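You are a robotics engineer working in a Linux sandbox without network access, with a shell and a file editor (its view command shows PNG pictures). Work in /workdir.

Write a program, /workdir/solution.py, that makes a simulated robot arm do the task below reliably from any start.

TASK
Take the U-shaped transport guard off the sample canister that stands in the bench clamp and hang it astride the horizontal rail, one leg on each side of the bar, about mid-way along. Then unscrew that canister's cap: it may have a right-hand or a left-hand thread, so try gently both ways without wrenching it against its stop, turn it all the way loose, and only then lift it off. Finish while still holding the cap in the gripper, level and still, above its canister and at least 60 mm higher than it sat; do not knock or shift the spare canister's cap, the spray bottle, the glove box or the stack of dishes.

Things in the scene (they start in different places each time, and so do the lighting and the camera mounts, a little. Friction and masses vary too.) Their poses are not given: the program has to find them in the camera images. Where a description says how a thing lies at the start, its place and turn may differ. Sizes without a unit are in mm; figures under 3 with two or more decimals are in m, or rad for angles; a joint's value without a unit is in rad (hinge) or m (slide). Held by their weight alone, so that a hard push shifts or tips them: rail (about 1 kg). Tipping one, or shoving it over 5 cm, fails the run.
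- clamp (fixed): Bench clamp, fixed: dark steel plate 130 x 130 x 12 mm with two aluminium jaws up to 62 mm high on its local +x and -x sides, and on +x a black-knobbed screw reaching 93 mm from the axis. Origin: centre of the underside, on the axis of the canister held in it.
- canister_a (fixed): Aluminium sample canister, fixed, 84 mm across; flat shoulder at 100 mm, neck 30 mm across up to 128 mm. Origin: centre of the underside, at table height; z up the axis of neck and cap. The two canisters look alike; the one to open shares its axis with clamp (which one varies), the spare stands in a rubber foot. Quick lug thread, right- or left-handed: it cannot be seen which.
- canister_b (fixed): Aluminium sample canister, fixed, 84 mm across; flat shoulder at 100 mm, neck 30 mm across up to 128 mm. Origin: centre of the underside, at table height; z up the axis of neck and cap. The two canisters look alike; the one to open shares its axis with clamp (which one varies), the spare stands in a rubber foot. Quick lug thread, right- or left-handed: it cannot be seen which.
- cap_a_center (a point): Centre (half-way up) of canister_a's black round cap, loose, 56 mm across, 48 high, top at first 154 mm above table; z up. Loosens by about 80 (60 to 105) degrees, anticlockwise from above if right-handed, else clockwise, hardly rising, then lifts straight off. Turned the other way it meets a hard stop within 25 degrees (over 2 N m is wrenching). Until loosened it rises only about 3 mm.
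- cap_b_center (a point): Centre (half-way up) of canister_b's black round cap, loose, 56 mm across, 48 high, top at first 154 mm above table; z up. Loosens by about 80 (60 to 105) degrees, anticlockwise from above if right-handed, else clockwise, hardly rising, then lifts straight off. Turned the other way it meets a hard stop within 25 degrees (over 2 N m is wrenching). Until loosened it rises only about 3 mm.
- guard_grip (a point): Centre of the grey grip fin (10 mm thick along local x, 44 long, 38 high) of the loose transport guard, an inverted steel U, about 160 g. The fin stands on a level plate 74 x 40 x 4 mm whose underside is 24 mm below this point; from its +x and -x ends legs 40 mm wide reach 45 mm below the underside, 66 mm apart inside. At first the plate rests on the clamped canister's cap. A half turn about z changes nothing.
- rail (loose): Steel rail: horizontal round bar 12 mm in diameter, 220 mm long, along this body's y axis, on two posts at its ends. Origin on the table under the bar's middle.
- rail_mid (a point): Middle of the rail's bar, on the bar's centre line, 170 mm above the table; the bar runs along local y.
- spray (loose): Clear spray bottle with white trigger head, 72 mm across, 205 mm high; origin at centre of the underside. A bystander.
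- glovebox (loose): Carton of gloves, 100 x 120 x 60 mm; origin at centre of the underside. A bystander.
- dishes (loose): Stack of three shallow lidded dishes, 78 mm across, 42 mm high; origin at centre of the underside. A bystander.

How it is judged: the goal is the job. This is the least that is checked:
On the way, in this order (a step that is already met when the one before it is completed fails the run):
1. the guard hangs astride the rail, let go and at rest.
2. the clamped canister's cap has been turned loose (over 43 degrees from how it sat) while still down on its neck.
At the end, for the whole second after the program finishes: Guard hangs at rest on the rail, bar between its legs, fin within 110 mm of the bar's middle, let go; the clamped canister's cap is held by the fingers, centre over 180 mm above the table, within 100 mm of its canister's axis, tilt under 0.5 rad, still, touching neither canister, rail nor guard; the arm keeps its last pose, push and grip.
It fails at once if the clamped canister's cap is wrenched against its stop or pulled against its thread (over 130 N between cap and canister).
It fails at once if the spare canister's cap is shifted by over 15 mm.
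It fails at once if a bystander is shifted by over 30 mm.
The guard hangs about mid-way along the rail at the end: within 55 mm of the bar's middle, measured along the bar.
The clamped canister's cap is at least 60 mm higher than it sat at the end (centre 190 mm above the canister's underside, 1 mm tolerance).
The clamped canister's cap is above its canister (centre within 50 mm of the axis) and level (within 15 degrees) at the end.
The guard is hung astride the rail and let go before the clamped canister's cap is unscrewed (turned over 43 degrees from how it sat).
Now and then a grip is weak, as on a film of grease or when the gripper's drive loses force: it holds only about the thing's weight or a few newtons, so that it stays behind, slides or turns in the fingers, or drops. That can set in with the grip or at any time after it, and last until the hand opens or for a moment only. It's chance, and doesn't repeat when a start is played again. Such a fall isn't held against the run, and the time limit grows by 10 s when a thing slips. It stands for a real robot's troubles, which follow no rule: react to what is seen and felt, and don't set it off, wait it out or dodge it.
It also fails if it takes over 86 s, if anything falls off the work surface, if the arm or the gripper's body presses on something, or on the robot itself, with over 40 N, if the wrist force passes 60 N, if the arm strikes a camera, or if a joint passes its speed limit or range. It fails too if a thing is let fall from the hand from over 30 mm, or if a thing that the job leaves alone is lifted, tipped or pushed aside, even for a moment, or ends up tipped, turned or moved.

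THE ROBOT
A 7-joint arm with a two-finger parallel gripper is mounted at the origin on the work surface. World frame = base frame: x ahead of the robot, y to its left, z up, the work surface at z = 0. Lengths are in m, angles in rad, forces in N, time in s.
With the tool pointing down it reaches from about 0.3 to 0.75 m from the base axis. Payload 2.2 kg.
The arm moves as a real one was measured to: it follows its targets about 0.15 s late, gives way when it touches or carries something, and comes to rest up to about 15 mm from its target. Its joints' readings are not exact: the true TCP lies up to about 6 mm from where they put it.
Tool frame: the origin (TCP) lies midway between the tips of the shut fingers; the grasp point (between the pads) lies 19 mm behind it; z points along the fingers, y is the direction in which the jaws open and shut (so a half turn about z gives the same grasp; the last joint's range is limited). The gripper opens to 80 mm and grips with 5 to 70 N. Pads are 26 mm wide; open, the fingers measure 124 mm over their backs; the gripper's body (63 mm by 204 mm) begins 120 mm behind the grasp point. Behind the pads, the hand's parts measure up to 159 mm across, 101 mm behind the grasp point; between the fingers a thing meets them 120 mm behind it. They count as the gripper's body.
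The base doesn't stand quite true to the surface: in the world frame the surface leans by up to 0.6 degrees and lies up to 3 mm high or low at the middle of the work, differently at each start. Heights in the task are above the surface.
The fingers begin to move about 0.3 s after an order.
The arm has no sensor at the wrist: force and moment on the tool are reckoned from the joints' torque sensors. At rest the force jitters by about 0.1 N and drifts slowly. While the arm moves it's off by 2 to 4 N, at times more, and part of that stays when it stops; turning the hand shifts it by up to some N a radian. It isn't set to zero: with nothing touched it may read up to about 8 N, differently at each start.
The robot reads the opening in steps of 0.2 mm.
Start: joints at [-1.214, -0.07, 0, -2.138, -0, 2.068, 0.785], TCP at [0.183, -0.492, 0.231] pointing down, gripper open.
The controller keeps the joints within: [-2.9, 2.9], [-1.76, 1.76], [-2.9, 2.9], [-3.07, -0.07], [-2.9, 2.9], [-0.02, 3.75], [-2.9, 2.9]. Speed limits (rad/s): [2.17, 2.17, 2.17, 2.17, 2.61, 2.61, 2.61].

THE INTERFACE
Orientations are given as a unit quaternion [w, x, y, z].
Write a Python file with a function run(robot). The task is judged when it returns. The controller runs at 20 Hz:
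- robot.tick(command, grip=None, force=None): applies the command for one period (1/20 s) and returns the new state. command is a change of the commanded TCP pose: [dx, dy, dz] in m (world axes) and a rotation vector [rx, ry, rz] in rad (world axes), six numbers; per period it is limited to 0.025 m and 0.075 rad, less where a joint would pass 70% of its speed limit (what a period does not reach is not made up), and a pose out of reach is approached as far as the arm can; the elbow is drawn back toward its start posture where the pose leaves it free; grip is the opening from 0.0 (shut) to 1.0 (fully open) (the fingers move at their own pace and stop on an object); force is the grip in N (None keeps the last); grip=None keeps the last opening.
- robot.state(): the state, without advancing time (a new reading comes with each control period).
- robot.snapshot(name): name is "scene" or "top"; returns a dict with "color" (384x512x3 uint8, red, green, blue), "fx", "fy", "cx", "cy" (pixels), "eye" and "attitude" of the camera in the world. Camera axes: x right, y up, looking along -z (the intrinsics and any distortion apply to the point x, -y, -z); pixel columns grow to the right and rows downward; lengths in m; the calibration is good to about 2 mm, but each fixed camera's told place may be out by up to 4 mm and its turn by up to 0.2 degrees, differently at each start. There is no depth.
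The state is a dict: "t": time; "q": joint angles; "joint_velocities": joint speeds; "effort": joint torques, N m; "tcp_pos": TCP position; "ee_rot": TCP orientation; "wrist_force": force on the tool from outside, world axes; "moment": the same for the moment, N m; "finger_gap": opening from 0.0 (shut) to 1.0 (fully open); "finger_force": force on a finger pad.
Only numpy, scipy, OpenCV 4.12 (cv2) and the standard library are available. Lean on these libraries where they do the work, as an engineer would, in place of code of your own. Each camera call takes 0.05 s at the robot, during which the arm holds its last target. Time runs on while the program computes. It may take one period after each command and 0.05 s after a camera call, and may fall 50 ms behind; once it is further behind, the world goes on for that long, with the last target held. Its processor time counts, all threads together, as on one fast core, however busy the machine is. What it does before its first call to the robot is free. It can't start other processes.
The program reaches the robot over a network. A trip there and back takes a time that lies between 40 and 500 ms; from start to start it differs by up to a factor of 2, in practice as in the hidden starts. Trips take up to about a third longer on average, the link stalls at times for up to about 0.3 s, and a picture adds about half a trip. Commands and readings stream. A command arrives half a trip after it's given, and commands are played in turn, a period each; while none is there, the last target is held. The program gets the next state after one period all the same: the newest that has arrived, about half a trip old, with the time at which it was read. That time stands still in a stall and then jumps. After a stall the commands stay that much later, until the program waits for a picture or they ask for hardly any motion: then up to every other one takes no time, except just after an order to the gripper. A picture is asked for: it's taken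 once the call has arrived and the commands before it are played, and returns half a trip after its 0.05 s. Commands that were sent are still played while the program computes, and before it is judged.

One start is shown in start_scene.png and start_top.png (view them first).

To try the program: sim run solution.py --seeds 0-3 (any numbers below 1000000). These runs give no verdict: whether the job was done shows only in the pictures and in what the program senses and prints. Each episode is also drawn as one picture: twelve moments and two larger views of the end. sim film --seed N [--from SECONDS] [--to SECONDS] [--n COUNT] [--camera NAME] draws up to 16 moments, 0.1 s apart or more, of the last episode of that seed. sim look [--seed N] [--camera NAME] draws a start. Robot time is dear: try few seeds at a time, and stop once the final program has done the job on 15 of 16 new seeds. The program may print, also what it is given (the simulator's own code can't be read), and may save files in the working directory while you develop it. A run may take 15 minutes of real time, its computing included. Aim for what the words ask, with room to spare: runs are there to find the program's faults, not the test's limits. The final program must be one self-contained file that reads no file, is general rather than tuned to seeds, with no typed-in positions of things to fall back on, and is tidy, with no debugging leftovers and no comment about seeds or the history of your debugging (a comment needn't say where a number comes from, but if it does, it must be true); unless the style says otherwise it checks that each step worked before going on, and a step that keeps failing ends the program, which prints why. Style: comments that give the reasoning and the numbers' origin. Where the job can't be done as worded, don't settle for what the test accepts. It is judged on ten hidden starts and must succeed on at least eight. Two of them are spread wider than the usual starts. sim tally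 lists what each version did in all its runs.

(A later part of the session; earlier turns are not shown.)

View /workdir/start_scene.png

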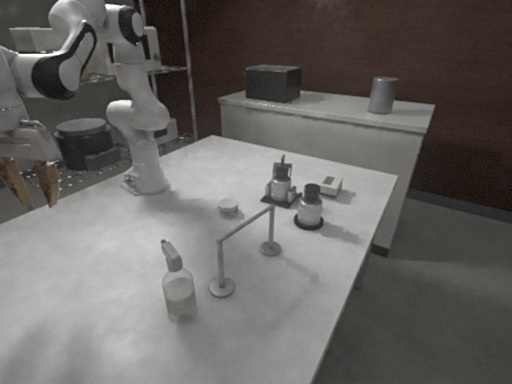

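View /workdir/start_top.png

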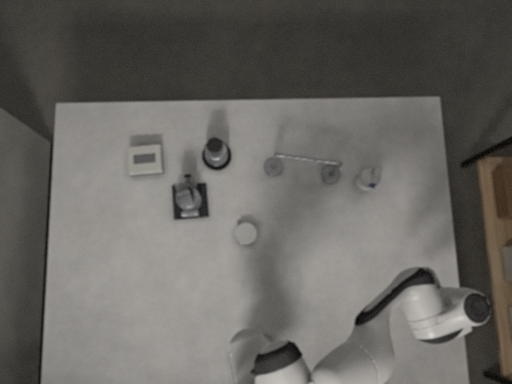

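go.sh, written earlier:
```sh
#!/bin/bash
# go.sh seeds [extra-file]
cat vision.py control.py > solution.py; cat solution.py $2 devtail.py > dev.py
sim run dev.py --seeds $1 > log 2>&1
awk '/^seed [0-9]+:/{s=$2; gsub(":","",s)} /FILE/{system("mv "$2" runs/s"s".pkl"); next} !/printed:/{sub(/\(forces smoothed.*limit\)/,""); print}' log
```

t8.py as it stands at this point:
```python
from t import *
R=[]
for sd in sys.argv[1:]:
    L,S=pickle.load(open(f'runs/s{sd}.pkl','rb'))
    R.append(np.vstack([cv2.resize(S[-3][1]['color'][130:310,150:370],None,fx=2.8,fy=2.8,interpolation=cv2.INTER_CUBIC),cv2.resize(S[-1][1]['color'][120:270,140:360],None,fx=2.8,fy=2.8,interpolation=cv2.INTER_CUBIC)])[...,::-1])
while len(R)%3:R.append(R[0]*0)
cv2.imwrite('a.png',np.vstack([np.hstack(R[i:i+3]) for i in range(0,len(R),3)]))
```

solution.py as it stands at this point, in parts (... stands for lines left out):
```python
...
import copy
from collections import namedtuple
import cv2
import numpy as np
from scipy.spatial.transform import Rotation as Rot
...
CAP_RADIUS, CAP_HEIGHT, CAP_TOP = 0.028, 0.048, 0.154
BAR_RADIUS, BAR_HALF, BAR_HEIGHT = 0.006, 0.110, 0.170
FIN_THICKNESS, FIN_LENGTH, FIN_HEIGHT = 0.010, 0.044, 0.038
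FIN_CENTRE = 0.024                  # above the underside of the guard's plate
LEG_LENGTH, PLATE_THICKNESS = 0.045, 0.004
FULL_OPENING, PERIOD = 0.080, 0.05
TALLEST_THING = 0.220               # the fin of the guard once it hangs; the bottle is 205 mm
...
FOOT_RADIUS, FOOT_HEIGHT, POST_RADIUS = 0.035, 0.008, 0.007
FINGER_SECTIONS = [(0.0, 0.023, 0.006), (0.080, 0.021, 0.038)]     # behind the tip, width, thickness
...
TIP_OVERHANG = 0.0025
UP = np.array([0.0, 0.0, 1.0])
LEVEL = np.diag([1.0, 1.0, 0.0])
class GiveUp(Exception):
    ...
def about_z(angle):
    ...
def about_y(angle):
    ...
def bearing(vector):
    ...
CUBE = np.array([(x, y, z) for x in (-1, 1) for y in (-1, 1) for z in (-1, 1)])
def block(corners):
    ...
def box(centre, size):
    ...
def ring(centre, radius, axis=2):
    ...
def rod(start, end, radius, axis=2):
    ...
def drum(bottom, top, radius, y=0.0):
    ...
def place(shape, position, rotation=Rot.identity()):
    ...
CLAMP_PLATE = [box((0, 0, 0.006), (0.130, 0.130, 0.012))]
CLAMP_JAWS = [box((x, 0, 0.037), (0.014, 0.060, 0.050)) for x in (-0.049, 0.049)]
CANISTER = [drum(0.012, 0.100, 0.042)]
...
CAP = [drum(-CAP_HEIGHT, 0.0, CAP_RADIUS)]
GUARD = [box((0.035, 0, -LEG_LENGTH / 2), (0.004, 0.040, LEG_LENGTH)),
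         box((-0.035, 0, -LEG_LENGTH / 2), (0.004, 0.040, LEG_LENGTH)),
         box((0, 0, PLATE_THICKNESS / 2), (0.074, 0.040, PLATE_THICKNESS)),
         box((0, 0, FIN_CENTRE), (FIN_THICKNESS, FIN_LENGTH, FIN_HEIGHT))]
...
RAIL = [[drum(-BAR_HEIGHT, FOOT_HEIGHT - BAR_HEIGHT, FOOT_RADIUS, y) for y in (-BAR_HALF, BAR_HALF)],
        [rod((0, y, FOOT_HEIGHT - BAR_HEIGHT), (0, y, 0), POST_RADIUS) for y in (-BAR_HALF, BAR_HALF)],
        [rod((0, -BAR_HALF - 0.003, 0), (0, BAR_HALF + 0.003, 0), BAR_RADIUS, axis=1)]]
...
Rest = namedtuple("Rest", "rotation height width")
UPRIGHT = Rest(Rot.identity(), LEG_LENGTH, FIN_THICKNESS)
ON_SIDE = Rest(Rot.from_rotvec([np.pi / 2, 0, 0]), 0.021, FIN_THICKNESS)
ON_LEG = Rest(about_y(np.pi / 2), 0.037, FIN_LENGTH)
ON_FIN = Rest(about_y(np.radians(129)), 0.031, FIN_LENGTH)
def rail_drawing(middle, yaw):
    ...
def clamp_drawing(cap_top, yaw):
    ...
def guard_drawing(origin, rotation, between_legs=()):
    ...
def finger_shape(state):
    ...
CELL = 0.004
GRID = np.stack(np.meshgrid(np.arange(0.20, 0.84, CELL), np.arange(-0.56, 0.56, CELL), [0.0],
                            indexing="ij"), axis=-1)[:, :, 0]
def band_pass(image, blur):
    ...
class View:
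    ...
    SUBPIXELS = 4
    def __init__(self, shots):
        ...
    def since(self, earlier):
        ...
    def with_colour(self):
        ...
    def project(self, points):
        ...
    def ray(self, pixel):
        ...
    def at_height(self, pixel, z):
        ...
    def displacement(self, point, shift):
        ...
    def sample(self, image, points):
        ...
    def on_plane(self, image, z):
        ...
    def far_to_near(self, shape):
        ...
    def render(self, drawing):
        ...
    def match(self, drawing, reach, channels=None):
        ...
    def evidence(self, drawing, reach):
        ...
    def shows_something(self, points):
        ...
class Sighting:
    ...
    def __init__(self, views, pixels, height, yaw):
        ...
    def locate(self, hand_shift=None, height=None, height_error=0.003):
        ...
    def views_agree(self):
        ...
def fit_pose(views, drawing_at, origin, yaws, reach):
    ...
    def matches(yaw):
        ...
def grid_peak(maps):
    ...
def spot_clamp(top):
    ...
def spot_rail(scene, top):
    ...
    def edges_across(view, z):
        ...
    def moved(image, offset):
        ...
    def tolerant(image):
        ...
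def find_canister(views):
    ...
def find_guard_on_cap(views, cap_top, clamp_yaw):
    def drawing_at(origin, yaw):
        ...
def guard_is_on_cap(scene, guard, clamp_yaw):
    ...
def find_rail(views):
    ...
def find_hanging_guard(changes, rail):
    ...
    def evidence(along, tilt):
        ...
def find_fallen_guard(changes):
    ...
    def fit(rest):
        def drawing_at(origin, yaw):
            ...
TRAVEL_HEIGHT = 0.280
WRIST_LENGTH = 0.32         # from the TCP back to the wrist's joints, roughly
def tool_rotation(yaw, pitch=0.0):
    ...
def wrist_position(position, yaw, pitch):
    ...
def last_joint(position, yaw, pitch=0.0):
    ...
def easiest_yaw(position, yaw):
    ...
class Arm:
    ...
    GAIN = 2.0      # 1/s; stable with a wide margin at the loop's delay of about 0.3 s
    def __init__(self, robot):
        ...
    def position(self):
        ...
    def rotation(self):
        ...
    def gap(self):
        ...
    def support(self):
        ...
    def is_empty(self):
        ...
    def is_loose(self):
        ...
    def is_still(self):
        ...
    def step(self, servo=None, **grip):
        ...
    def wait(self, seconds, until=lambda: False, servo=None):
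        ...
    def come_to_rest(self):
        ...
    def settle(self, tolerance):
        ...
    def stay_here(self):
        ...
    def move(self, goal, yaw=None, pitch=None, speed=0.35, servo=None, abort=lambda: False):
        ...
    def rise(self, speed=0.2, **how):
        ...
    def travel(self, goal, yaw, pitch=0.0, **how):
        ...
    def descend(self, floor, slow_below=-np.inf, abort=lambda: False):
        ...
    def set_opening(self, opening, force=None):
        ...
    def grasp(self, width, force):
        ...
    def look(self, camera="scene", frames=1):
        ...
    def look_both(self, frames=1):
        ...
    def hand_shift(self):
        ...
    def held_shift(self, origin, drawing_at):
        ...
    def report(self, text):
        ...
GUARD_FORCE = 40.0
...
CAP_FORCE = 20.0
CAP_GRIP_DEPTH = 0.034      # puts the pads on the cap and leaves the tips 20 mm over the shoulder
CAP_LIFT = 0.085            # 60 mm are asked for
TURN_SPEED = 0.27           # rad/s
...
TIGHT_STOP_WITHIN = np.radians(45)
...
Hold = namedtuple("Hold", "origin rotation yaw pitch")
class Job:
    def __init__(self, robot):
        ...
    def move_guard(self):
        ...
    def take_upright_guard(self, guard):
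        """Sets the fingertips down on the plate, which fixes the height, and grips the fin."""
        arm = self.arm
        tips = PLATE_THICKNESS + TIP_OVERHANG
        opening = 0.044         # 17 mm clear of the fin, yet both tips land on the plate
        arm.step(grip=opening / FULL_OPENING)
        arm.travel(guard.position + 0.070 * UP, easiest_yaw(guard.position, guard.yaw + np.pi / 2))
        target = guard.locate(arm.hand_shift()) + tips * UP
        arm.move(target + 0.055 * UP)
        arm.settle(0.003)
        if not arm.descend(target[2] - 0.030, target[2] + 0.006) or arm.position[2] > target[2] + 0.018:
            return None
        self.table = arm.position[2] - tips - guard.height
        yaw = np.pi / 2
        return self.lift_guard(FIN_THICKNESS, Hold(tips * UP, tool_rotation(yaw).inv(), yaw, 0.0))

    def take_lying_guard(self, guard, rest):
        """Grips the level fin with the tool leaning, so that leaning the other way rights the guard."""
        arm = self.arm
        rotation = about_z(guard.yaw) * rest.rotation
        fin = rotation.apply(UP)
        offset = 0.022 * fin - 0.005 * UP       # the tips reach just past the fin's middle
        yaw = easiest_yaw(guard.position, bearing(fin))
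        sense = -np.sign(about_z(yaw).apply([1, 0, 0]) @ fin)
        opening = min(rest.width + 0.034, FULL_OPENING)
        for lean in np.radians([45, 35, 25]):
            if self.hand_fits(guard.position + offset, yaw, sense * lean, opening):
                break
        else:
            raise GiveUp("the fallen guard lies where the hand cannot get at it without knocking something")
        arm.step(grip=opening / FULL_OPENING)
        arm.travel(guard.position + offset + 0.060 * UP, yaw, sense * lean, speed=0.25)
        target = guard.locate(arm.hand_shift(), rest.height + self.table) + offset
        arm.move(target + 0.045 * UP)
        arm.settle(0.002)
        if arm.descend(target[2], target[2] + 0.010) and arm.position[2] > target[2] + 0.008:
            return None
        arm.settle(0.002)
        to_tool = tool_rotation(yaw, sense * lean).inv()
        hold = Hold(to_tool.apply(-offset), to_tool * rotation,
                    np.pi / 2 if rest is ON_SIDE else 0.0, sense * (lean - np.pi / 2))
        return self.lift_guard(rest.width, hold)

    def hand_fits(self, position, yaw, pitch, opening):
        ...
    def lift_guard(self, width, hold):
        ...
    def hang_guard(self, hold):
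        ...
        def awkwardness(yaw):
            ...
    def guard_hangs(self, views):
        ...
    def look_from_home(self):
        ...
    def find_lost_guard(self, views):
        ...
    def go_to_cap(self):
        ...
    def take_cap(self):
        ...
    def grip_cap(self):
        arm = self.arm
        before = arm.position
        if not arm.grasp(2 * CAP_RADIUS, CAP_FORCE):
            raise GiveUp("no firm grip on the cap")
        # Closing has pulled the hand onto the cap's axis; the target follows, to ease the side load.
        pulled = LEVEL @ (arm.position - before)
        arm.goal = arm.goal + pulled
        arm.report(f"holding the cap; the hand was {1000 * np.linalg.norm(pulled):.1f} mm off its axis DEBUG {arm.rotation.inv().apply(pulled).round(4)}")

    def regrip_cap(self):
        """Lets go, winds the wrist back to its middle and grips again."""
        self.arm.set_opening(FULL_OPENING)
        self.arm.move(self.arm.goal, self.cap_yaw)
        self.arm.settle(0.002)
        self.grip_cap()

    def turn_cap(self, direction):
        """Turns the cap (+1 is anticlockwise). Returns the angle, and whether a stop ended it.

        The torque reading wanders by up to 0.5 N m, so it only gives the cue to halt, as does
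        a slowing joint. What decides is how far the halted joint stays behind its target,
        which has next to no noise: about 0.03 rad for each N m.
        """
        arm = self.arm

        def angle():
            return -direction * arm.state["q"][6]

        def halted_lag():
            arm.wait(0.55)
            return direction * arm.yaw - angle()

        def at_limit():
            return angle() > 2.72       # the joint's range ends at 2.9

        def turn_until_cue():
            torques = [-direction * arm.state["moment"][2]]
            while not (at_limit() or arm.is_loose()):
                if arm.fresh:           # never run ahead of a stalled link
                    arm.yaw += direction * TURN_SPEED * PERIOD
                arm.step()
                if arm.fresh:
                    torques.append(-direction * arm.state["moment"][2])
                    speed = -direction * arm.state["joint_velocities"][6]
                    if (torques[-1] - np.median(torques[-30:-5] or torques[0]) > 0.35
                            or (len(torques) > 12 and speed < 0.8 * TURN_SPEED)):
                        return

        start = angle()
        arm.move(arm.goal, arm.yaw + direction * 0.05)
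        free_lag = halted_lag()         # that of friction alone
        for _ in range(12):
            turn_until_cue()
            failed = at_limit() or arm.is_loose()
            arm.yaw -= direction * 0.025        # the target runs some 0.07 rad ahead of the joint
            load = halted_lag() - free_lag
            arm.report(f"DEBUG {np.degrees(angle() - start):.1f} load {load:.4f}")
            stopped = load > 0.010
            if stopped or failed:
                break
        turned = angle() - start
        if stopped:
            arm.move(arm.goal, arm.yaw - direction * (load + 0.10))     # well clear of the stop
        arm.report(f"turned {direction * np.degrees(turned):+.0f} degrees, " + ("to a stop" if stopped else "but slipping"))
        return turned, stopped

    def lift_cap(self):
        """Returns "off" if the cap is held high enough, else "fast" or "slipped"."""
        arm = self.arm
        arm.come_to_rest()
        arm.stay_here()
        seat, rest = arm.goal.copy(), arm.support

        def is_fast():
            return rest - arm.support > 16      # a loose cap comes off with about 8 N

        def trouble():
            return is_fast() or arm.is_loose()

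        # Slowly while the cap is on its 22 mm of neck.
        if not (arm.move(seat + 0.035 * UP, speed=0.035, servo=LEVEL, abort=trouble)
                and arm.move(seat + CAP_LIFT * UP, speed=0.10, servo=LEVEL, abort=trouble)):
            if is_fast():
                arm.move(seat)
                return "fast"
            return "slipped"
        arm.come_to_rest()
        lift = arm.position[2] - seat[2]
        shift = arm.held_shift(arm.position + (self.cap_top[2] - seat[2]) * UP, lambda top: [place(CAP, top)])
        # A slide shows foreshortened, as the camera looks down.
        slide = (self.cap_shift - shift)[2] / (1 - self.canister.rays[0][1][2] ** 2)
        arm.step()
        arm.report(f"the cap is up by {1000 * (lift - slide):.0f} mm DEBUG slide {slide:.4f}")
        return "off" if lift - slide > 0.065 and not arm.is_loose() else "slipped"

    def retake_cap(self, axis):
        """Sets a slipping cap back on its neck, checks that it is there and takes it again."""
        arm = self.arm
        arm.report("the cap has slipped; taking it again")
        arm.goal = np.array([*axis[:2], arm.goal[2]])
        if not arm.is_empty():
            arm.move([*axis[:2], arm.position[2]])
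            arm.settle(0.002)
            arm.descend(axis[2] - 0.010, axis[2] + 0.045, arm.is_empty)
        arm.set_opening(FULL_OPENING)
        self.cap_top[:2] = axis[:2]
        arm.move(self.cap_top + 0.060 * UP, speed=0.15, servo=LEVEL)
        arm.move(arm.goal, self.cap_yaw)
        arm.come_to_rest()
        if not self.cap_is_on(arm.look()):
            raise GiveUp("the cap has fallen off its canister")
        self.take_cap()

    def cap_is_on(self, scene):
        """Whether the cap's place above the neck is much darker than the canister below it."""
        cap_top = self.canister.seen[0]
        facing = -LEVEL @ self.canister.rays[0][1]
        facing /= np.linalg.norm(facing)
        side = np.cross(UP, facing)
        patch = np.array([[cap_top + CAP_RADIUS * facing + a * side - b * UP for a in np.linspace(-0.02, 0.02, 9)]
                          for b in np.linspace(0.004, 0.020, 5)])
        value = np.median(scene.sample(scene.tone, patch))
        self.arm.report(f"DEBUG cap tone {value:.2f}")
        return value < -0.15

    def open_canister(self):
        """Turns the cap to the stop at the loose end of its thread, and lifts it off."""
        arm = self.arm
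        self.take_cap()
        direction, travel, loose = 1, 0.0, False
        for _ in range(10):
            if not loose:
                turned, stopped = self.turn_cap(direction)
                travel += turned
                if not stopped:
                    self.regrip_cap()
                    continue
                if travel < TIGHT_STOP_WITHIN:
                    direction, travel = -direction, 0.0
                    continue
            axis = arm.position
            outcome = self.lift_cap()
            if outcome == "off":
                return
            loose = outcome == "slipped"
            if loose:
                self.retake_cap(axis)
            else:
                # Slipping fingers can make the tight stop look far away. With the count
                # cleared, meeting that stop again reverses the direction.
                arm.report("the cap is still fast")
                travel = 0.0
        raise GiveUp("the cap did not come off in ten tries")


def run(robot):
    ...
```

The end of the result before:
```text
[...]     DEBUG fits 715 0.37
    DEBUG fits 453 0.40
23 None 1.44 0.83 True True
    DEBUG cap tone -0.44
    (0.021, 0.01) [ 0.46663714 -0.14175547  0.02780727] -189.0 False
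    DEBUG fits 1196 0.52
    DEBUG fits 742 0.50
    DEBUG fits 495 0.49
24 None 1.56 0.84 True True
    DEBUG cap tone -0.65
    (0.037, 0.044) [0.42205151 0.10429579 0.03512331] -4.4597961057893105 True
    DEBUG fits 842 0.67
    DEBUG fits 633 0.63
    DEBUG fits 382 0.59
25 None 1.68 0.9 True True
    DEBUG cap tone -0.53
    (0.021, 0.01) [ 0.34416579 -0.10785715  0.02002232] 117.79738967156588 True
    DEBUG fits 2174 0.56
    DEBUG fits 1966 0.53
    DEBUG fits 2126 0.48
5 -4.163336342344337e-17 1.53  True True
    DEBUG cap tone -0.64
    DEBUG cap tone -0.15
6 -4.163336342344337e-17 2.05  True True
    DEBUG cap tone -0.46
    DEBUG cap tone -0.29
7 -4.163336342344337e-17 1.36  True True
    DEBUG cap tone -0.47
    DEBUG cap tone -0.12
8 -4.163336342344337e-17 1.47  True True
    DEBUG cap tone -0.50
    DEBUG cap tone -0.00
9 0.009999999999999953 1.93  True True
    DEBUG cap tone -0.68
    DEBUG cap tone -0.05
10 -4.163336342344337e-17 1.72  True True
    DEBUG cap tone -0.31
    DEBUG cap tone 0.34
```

```bash
cd /workdir; python3 - <<'E'
s=open('solution.py').read()
a=s.index("    def cap_is_on("); b=s.index("    def open_canister")
s=s[:a]+'''    def tone_at_cap(self):
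        """The brightness where the scene camera would see the seated cap, above the neck."""
        scene = self.arm.look()
        toward = about_z(bearing(-self.canister.rays[0][1]))
        patch = np.array([toward.apply([(CAP_RADIUS, y, -z) for y in np.linspace(-0.02, 0.02, 9)])
                          for z in np.linspace(0.004, 0.020, 5)])
        return np.median(scene.sample(scene.tone, self.canister.seen[0] + patch))

'''+s[b:]
s=s.replace("        if not self.cap_is_on(arm.look()):\n","        # With the black cap gone that place was lighter by 0.35 or more in trials.\n        if self.tone_at_cap() > self.cap_tone + 0.22:\n")
s=s.replace('''        arm = self.arm
        self.take_cap()
''','''        arm = self.arm
        self.cap_tone = self.tone_at_cap()
        self.take_cap()
''')
open('solution.py','w').write(s)
E
./go.sh 5,6,11,12
```

```text
seed 5: ran (48.07 s, 0.98 s of it while the program computed)
  peaks : {'wrist_N': 10.12, 'joint_speed': 0.23}
      0.0 s  canister at [ 0.547 -0.245], rail at [0.516 0.333]
     23.6 s  the guard rests on the bar, 0.3 mm off its centre
     30.4 s  the guard hangs still, 0 mm from the bar's middle
     36.2 s  holding the cap; the hand was 2.2 mm off its axis DEBUG [ 0.0015 -0.0015  0.    ]
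     38.2 s  DEBUG 10.1 load -0.0041
     43.1 s  DEBUG 75.9 load 0.0119
     43.3 s  turned +76 degrees, to a stop
     46.7 s  the cap is up by 84 mm DEBUG slide -0.0023
     46.7 s  done: the guard is on the rail and the cap is held above its canister
seed 6: ran (56.86 s, 0.97 s of it while the program computed)
  peaks : {'wrist_N': 9.0, 'joint_speed': 0.45}
      0.0 s  canister at [0.429 0.123], rail at [ 0.463 -0.243]
     23.3 s  the guard rests on the bar, -3.3 mm off its centre
     29.3 s  the guard hangs still, 0 mm from the bar's middle
     35.7 s  holding the cap; the hand was 0.1 mm off its axis DEBUG [-0.0001 -0.0001 -0.    ]
     37.9 s  DEBUG 9.8 load 0.0216
     38.1 s  turned +10 degrees, to a stop
     41.5 s  DEBUG 39.2 load -0.0055
     43.3 s  DEBUG 55.5 load -0.0038
     44.5 s  DEBUG 63.4 load -0.0059
     47.9 s  DEBUG 104.5 load -0.0057
     49.2 s  DEBUG 112.4 load -0.0065
     51.6 s  DEBUG 137.7 load 0.0263
     51.8 s  turned -138 degrees, to a stop
     55.5 s  the cap is up by 80 mm DEBUG slide -0.0006
     55.5 s  done: the guard is on the rail and the cap is held above its canister
seed 11: ran (55.48 s, 0.78 s of it while the program computed)
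  peaks : {'wrist_N': 6.74, 'joint_speed': 0.36}
      0.0 s  canister at [0.456 0.242], rail at [ 0.424 -0.202]
     23.6 s  the guard rests on the bar, -0.2 mm off its centre
     29.8 s  the guard hangs still, 0 mm from the bar's middle
     36.1 s  holding the cap; the hand was 0.2 mm off its axis DEBUG [-0.0001  0.0002  0.    ]
     38.3 s  DEBUG 12.1 load 0.0259
     38.5 s  turned +12 degrees, to a stop
     45.5 s  DEBUG 93.6 load -0.0177
     46.8 s  DEBUG 102.1 load -0.0146
     48.3 s  DEBUG 113.8 load -0.0151
     50.6 s  DEBUG 137.2 load 0.0102
     50.8 s  turned -137 degrees, to a stop
     54.1 s  the cap is up by 76 mm DEBUG slide 0.0039
     54.1 s  done: the guard is on the rail and the cap is held above its canister
seed 12: ran (51.27 s, 0.93 s of it while the program computed)
  peaks : {'wrist_N': 6.87, 'joint_speed': 0.27}
      0.0 s  canister at [ 0.428 -0.117], rail at [0.481 0.319]
     23.1 s  the guard rests on the bar, -0.2 mm off its centre
     29.4 s  the guard hangs still, 0 mm from the bar's middle
     35.2 s  holding the cap; the hand was 1.5 mm off its axis DEBUG [0.0005 0.0014 0.    ]
     37.2 s  DEBUG 12.8 load -0.0101
     39.3 s  DEBUG 33.0 load -0.0096
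     41.9 s  DEBUG 62.2 load -0.0043
     46.2 s  DEBUG 116.7 load 0.0322
     46.4 s  turned +117 degrees, to a stop
     49.9 s  the cap is up by 84 mm DEBUG slide -0.0037
     49.9 s  done: the guard is on the rail and the cap is held above its canister
seed 5 drawn, picture: /workdir/pics/film_37_5.png
seed 6 drawn, picture: /workdir/pics/film_37_6.png
seed 11 drawn, picture: /workdir/pics/film_37_11.png
seed 12 drawn, picture: /workdir/pics/film_37_12.png
4 run
```

```bash
cd /workdir; cat > t12.py <<'E'
import pickle,sys,numpy as np,cv2
from scipy.spatial.transform import Rotation as Rot
rows=[]
for sd in sys.argv[1:]:
    L,S=pickle.load(open(f'runs/s{sd}.pkl','rb')); L=[l for l in L if .6<l['finger_gap']<.72 and l['finger_force']>3]; im=np.full((400,1800,3),255,np.uint8); t0=L[0]['t'];T=L[-1]['t']-t0
    for k in range(-3,4): cv2.line(im,(0,200-k*60),(1800,200-k*60),(200,200,200))
    for k in range(0,int(T)+1): cv2.line(im,(int(k/T*1800),0),(int(k/T*1800),400),(220,220,220))
    lag=lambda l:l['c'][5]+l['q'][6]
    for f,c in((lambda l:(lag(l)-lag(L[0]))/.03,(0,0,255)),(lambda l:-(l['moment'][2]-L[0]['moment'][2])*2,(255,0,0)),(lambda l:-l['joint_velocities'][6]*5,(0,160,0)),(lambda l:(l['q'][0]+l['q'][2]-L[0]['q'][0]-L[0]['q'][2])/.03,(0,0,0)),(lambda l:(l['q'][4]-L[0]['q'][4])/.03,(200,0,200))):
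        cv2.polylines(im,[np.int32([((l['t']-t0)/T*1800,200-60*f(l)) for l in L])],False,c)
    cv2.putText(im,sd,(5,20),0,.7,0); rows.append(im)
cv2.imwrite('b.png',np.vstack(rows))
E
python3 t12.py 5 6 11 12
```

View /workdir/b.png

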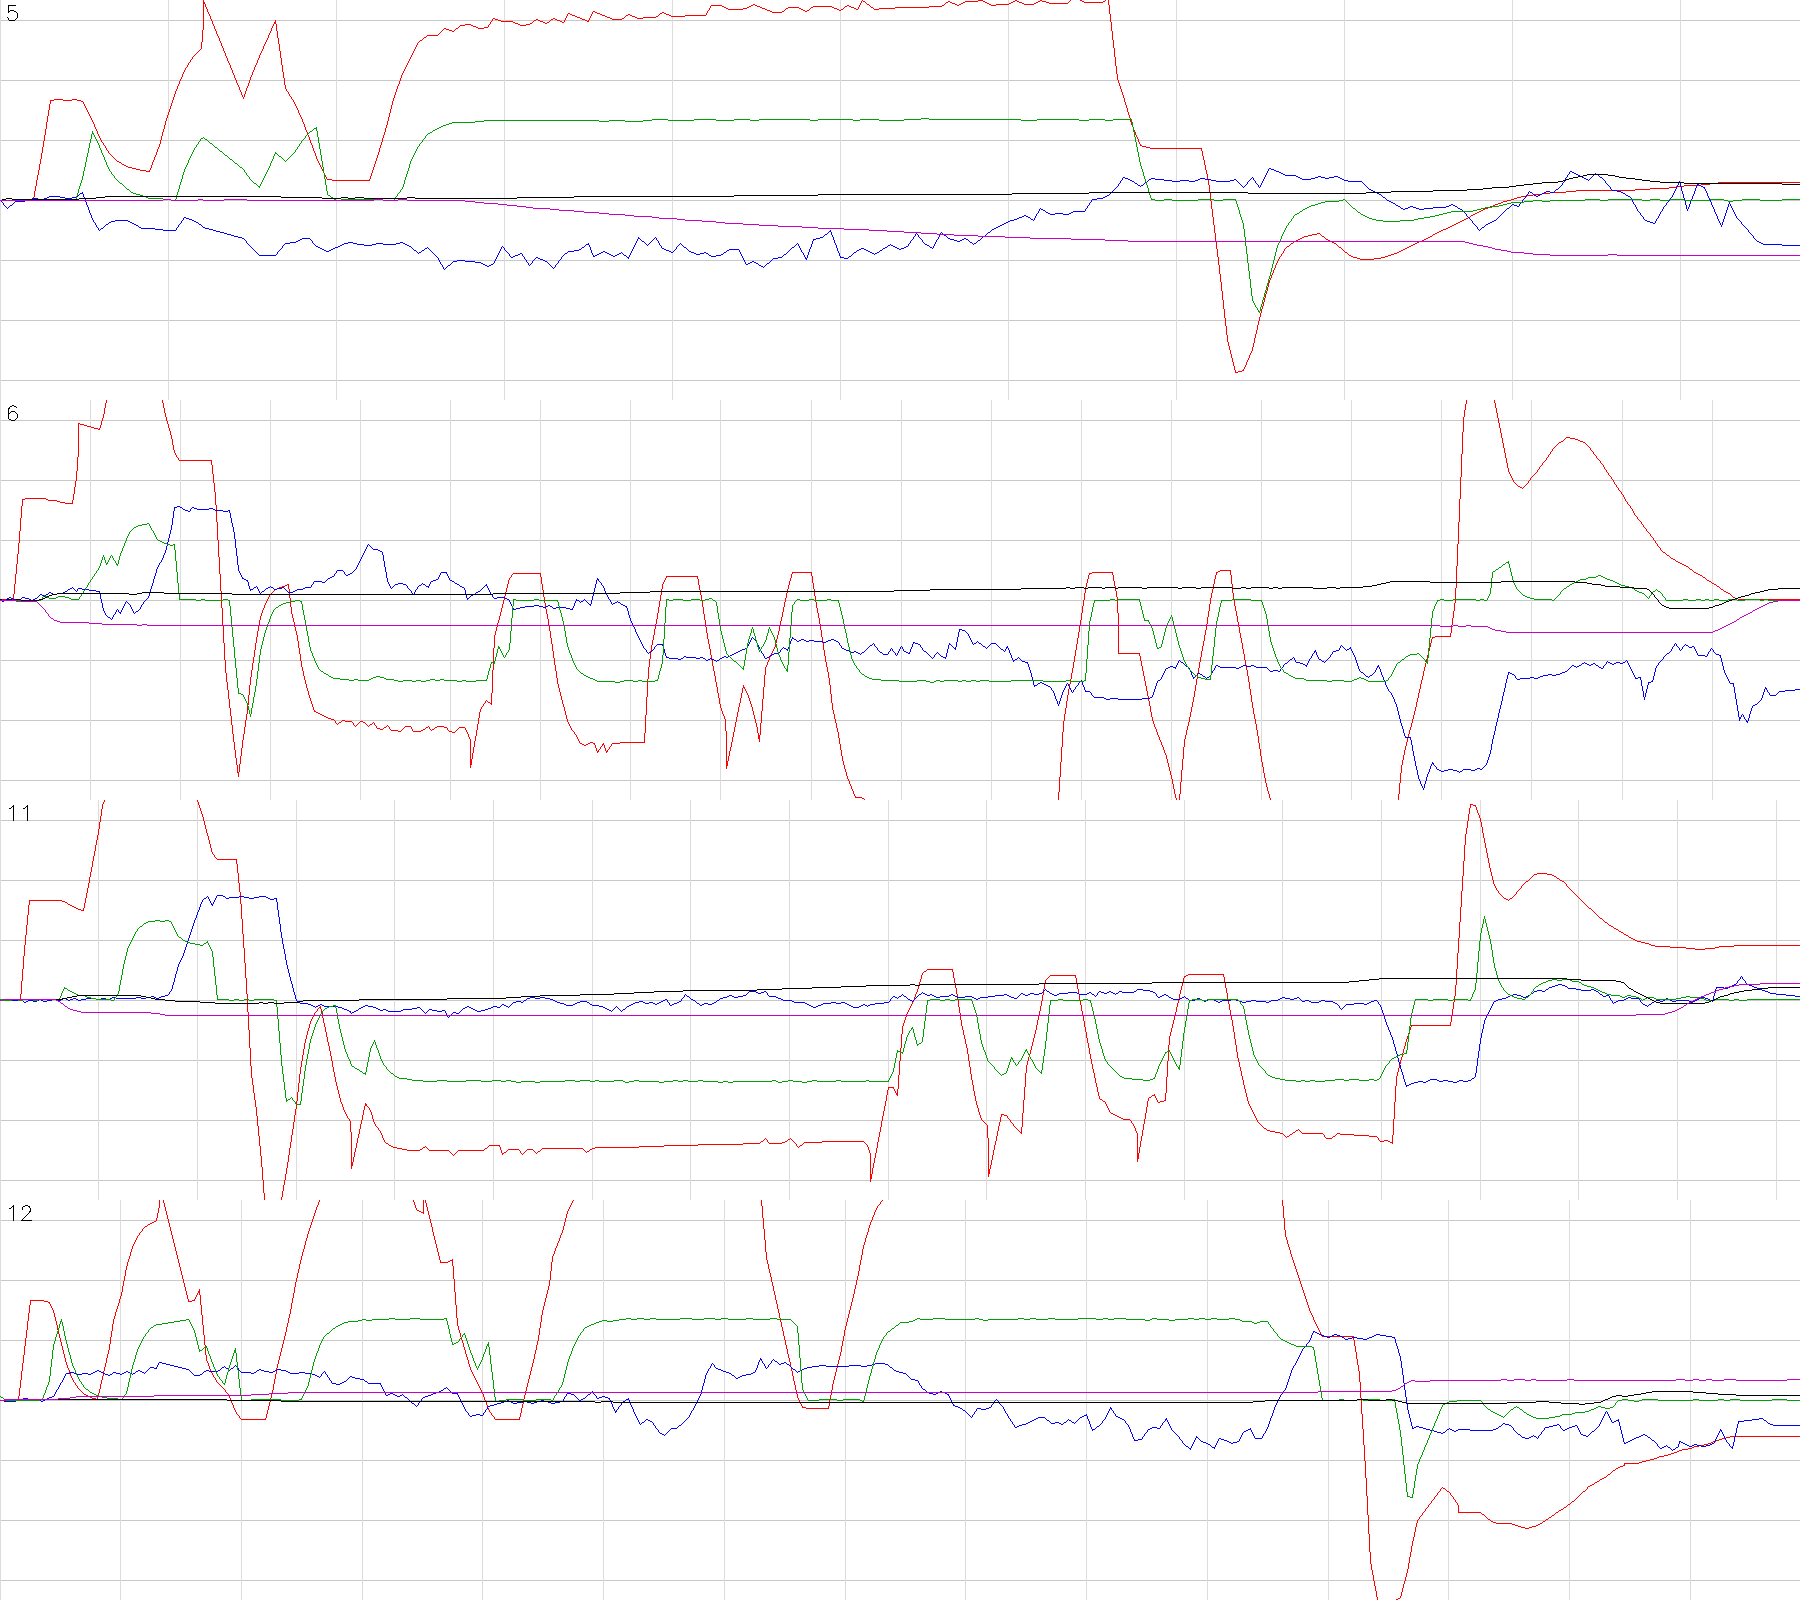

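```bash
cd /workdir; python3 - <<'E'
s=open('solution.py').read()
a=s.index("    def turn_cap("); b=s.index("    def lift_cap")
s=s[:a]+'''    def turn_cap(self, direction):
        """Turns the cap (+1 is anticlockwise). Returns the angle, and whether a stop ended it.

        The torque reading wanders by up to 0.5 N m, about as much as a gentle push on a stop.
        So the turn goes in stages, and each halt also measures how far the joint stays behind
        its target: that lag has next to no noise, and grows by 0.03 rad for each N m.
        """
        arm = self.arm

        def angle():
            return -direction * arm.state["q"][6]

        def torque():
            return -direction * arm.state["moment"][2]

        def cannot_go_on():
            return angle() > 2.72 or arm.is_loose()     # the joint's range ends at 2.9

        def free_torque():
            return np.median(torques[-30:-5] or torques[0])

        def turn_stage(length):
            """Ends early if the torque rises or the joint slows, as both do at a stop."""
            end, steady = direction * arm.yaw + length, 0
            while direction * arm.yaw < end and not cannot_go_on():
                if arm.fresh:           # never run ahead of a stalled link
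                    arm.yaw += direction * TURN_SPEED * PERIOD
                arm.step()
                steady = steady + 1 if arm.fresh else 0
                if arm.fresh:
                    torques.append(torque())
                slowed = steady > 12 and -direction * arm.state["joint_velocities"][6] < 0.85 * TURN_SPEED
                if slowed or torque() - free_torque() > 0.35:
                    break
            arm.yaw -= direction * 0.025        # the target runs some 0.07 rad ahead of the joint

        start, torques = angle(), [torque()]
        free_lag = None                 # that of friction alone, from the first, short stage
        for _ in range(20):
            turn_stage(0.11 if free_lag is None else 0.9)
            failed = cannot_go_on()
            arm.wait(0.55)
            lag, rise = direction * arm.yaw - angle(), torque() - free_torque()
            load = 0.7 * rise if free_lag is None else 0.7 * (lag - free_lag) / 0.03 + 0.3 * rise
            arm.report(f"DEBUG {np.degrees(angle() - start):.1f} load {load:.2f} rise {rise:.2f}")
            stopped = load > 0.38
            if stopped or failed:
                break
            # The lag creeps a little as the controller moves the elbow.
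            free_lag = lag if free_lag is None else min(lag, free_lag + 0.005)
        turned = angle() - start
        if stopped:
            arm.move(arm.goal, arm.yaw - direction * 0.19)      # unloads the stop and leaves it by some 5 degrees
            arm.wait(0.4)
        arm.report(f"turned {direction * np.degrees(turned):+.0f} degrees, " + ("to a stop" if stopped else "but slipping"))
        return turned, stopped

'''+s[b:]
s=s.replace('''        arm = self.arm
        arm.come_to_rest()
        arm.stay_here()
        seat''','''        arm = self.arm
        arm.stay_here()
        seat''')
s=s.replace("        arm.goal = arm.goal + pulled\n","        arm.goal = arm.goal + pulled\n        arm.wait(0.3)\n")
open('solution.py','w').write(s)
E
./go.sh 5,11,13-16 | grep -v drawn
```

```text
seed 5: ran (54.14 s, 0.68 s of it while the program computed)
  peaks : {'wrist_N': 10.49, 'joint_speed': 0.24}
      0.0 s  canister at [ 0.547 -0.245], rail at [0.516 0.333]
     23.6 s  the guard rests on the bar, 1.2 mm off its centre
     30.4 s  the guard hangs still, 0 mm from the bar's middle
     36.4 s  holding the cap; the hand was 2.4 mm off its axis DEBUG [ 0.0016 -0.0018  0.    ]
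     37.4 s  DEBUG 4.9 load -0.11 rise -0.16
     41.3 s  DEBUG 54.8 load 0.22 rise -0.01
     43.1 s  DEBUG 72.6 load 0.29 rise 0.53
     43.7 s  DEBUG 72.8 load -0.17 rise 0.50
     44.3 s  DEBUG 72.8 load -0.13 rise 0.45
     44.9 s  DEBUG 72.8 load -0.14 rise 0.42
     45.6 s  DEBUG 72.8 load 0.15 rise 0.36
     49.1 s  DEBUG 114.8 load 1.05 rise 0.50
     49.9 s  turned +115 degrees, to a stop
     52.8 s  the cap is up by 83 mm DEBUG slide -0.0015
     52.8 s  done: the guard is on the rail and the cap is held above its canister
seed 11: ran (55.98 s, 0.63 s of it while the program computed)
  peaks : {'wrist_N': 7.4, 'joint_speed': 0.36}
      0.0 s  canister at [0.456 0.242], rail at [ 0.424 -0.202]
     23.3 s  the guard rests on the bar, -0.5 mm off its centre
     29.6 s  the guard hangs still, 0 mm from the bar's middle
     36.4 s  holding the cap; the hand was 0.2 mm off its axis DEBUG [-0.      0.0002  0.    ]
     37.4 s  DEBUG 3.3 load -0.01 rise -0.01
     38.8 s  DEBUG 12.4 load 0.96 rise 0.79
     39.6 s  turned +12 degrees, to a stop
     40.6 s  DEBUG 6.2 load 0.01 rise 0.01
     44.5 s  DEBUG 56.9 load -0.08 rise 0.04
     48.6 s  DEBUG 107.4 load -0.05 rise 0.04
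     50.8 s  DEBUG 130.9 load 0.74 rise 0.64
     51.5 s  turned -131 degrees, to a stop
     54.6 s  the cap is up by 76 mm DEBUG slide 0.0038
     54.6 s  done: the guard is on the rail and the cap is held above its canister
seed 13: ran (55.72 s, 0.74 s of it while the program computed)
  peaks : {'wrist_N': 9.62, 'joint_speed': 0.29}
      0.0 s  canister at [ 0.438 -0.212], rail at [0.525 0.346]
     23.5 s  the guard rests on the bar, 5.1 mm off its centre
     27.8 s  the guard rests on the bar, -1.4 mm off its centre
     34.5 s  the guard hangs still, 0 mm from the bar's middle
     40.3 s  holding the cap; the hand was 0.3 mm off its axis DEBUG [ 0.0002 -0.0002 -0.    ]
     41.3 s  DEBUG 5.7 load 0.06 rise 0.08
     45.2 s  DEBUG 56.1 load -0.03 rise -0.03
     48.5 s  DEBUG 96.4 load 0.11 rise 0.24
     50.8 s  DEBUG 121.5 load 0.72 rise 0.62
     51.5 s  turned +121 degrees, to a stop
     54.4 s  the cap is up by 83 mm DEBUG slide -0.0027
     54.4 s  done: the guard is on the rail and the cap is held above its canister
seed 14: ran (51.64 s, 1.26 s of it while the program computed)
  peaks : {'wrist_N': 8.06, 'joint_speed': 0.26}
      0.0 s  canister at [ 0.504 -0.3  ], rail at [0.437 0.258]
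     22.9 s  the guard rests on the bar, 0.1 mm off its centre
     29.8 s  the guard hangs still, 20 mm from the bar's middle
     35.8 s  holding the cap; the hand was 0.5 mm off its axis DEBUG [0.0003 0.0003 0.    ]
     36.8 s  DEBUG 5.3 load 0.05 rise 0.07
     40.7 s  DEBUG 55.1 load 0.26 rise 0.08
     44.6 s  DEBUG 105.2 load 0.25 rise -0.06
     46.6 s  DEBUG 122.9 load 1.06 rise 0.73
     47.3 s  turned +123 degrees, to a stop
     50.3 s  the cap is up by 78 mm DEBUG slide 0.0017
     50.3 s  done: the guard is on the rail and the cap is held above its canister
seed 15: ran (55.43 s, 0.84 s of it while the program computed)
  peaks : {'wrist_N': 8.74, 'joint_speed': 0.45}
      0.0 s  canister at [0.456 0.176], rail at [ 0.412 -0.187]
     23.5 s  the guard rests on the bar, -0.1 mm off its centre
     29.4 s  the guard hangs still, 10 mm from the bar's middle
     36.5 s  holding the cap; the hand was 1.7 mm off its axis DEBUG [-0.0002  0.0017  0.    ]
     37.5 s  DEBUG 3.4 load 0.12 rise 0.17
     38.7 s  DEBUG 10.7 load 0.84 rise 1.03
     39.4 s  turned +11 degrees, to a stop
     40.4 s  DEBUG 5.9 load -0.00 rise -0.01
     44.4 s  DEBUG 56.4 load -0.05 rise -0.05
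     48.3 s  DEBUG 106.9 load -0.04 rise 0.07
     50.4 s  DEBUG 128.3 load 0.63 rise 0.47
     51.1 s  turned -128 degrees, to a stop
     54.1 s  the cap is up by 81 mm DEBUG slide -0.0018
     54.1 s  done: the guard is on the rail and the cap is held above its canister
seed 16: ran (50.99 s, 0.82 s of it while the program computed)
  peaks : {'wrist_N': 7.36, 'joint_speed': 0.29}
      0.0 s  canister at [ 0.528 -0.184], rail at [0.558 0.157]
     23.5 s  the guard rests on the bar, -0.7 mm off its centre
     29.1 s  the guard hangs still, 0 mm from the bar's middle
     34.6 s  holding the cap; the hand was 0.4 mm off its axis DEBUG [0.0004 0.0002 0.    ]
     35.7 s  DEBUG 3.7 load 0.08 rise 0.11
     39.8 s  DEBUG 53.8 load 0.06 rise -0.22
     43.8 s  DEBUG 104.0 load 0.05 rise -0.03
     46.0 s  DEBUG 122.1 load 1.12 rise 0.81
     46.8 s  turned +122 degrees, to a stop
     49.6 s  the cap is up by 82 mm DEBUG slide -0.0008
     49.6 s  done: the guard is on the rail and the cap is held above its canister
6 run
```

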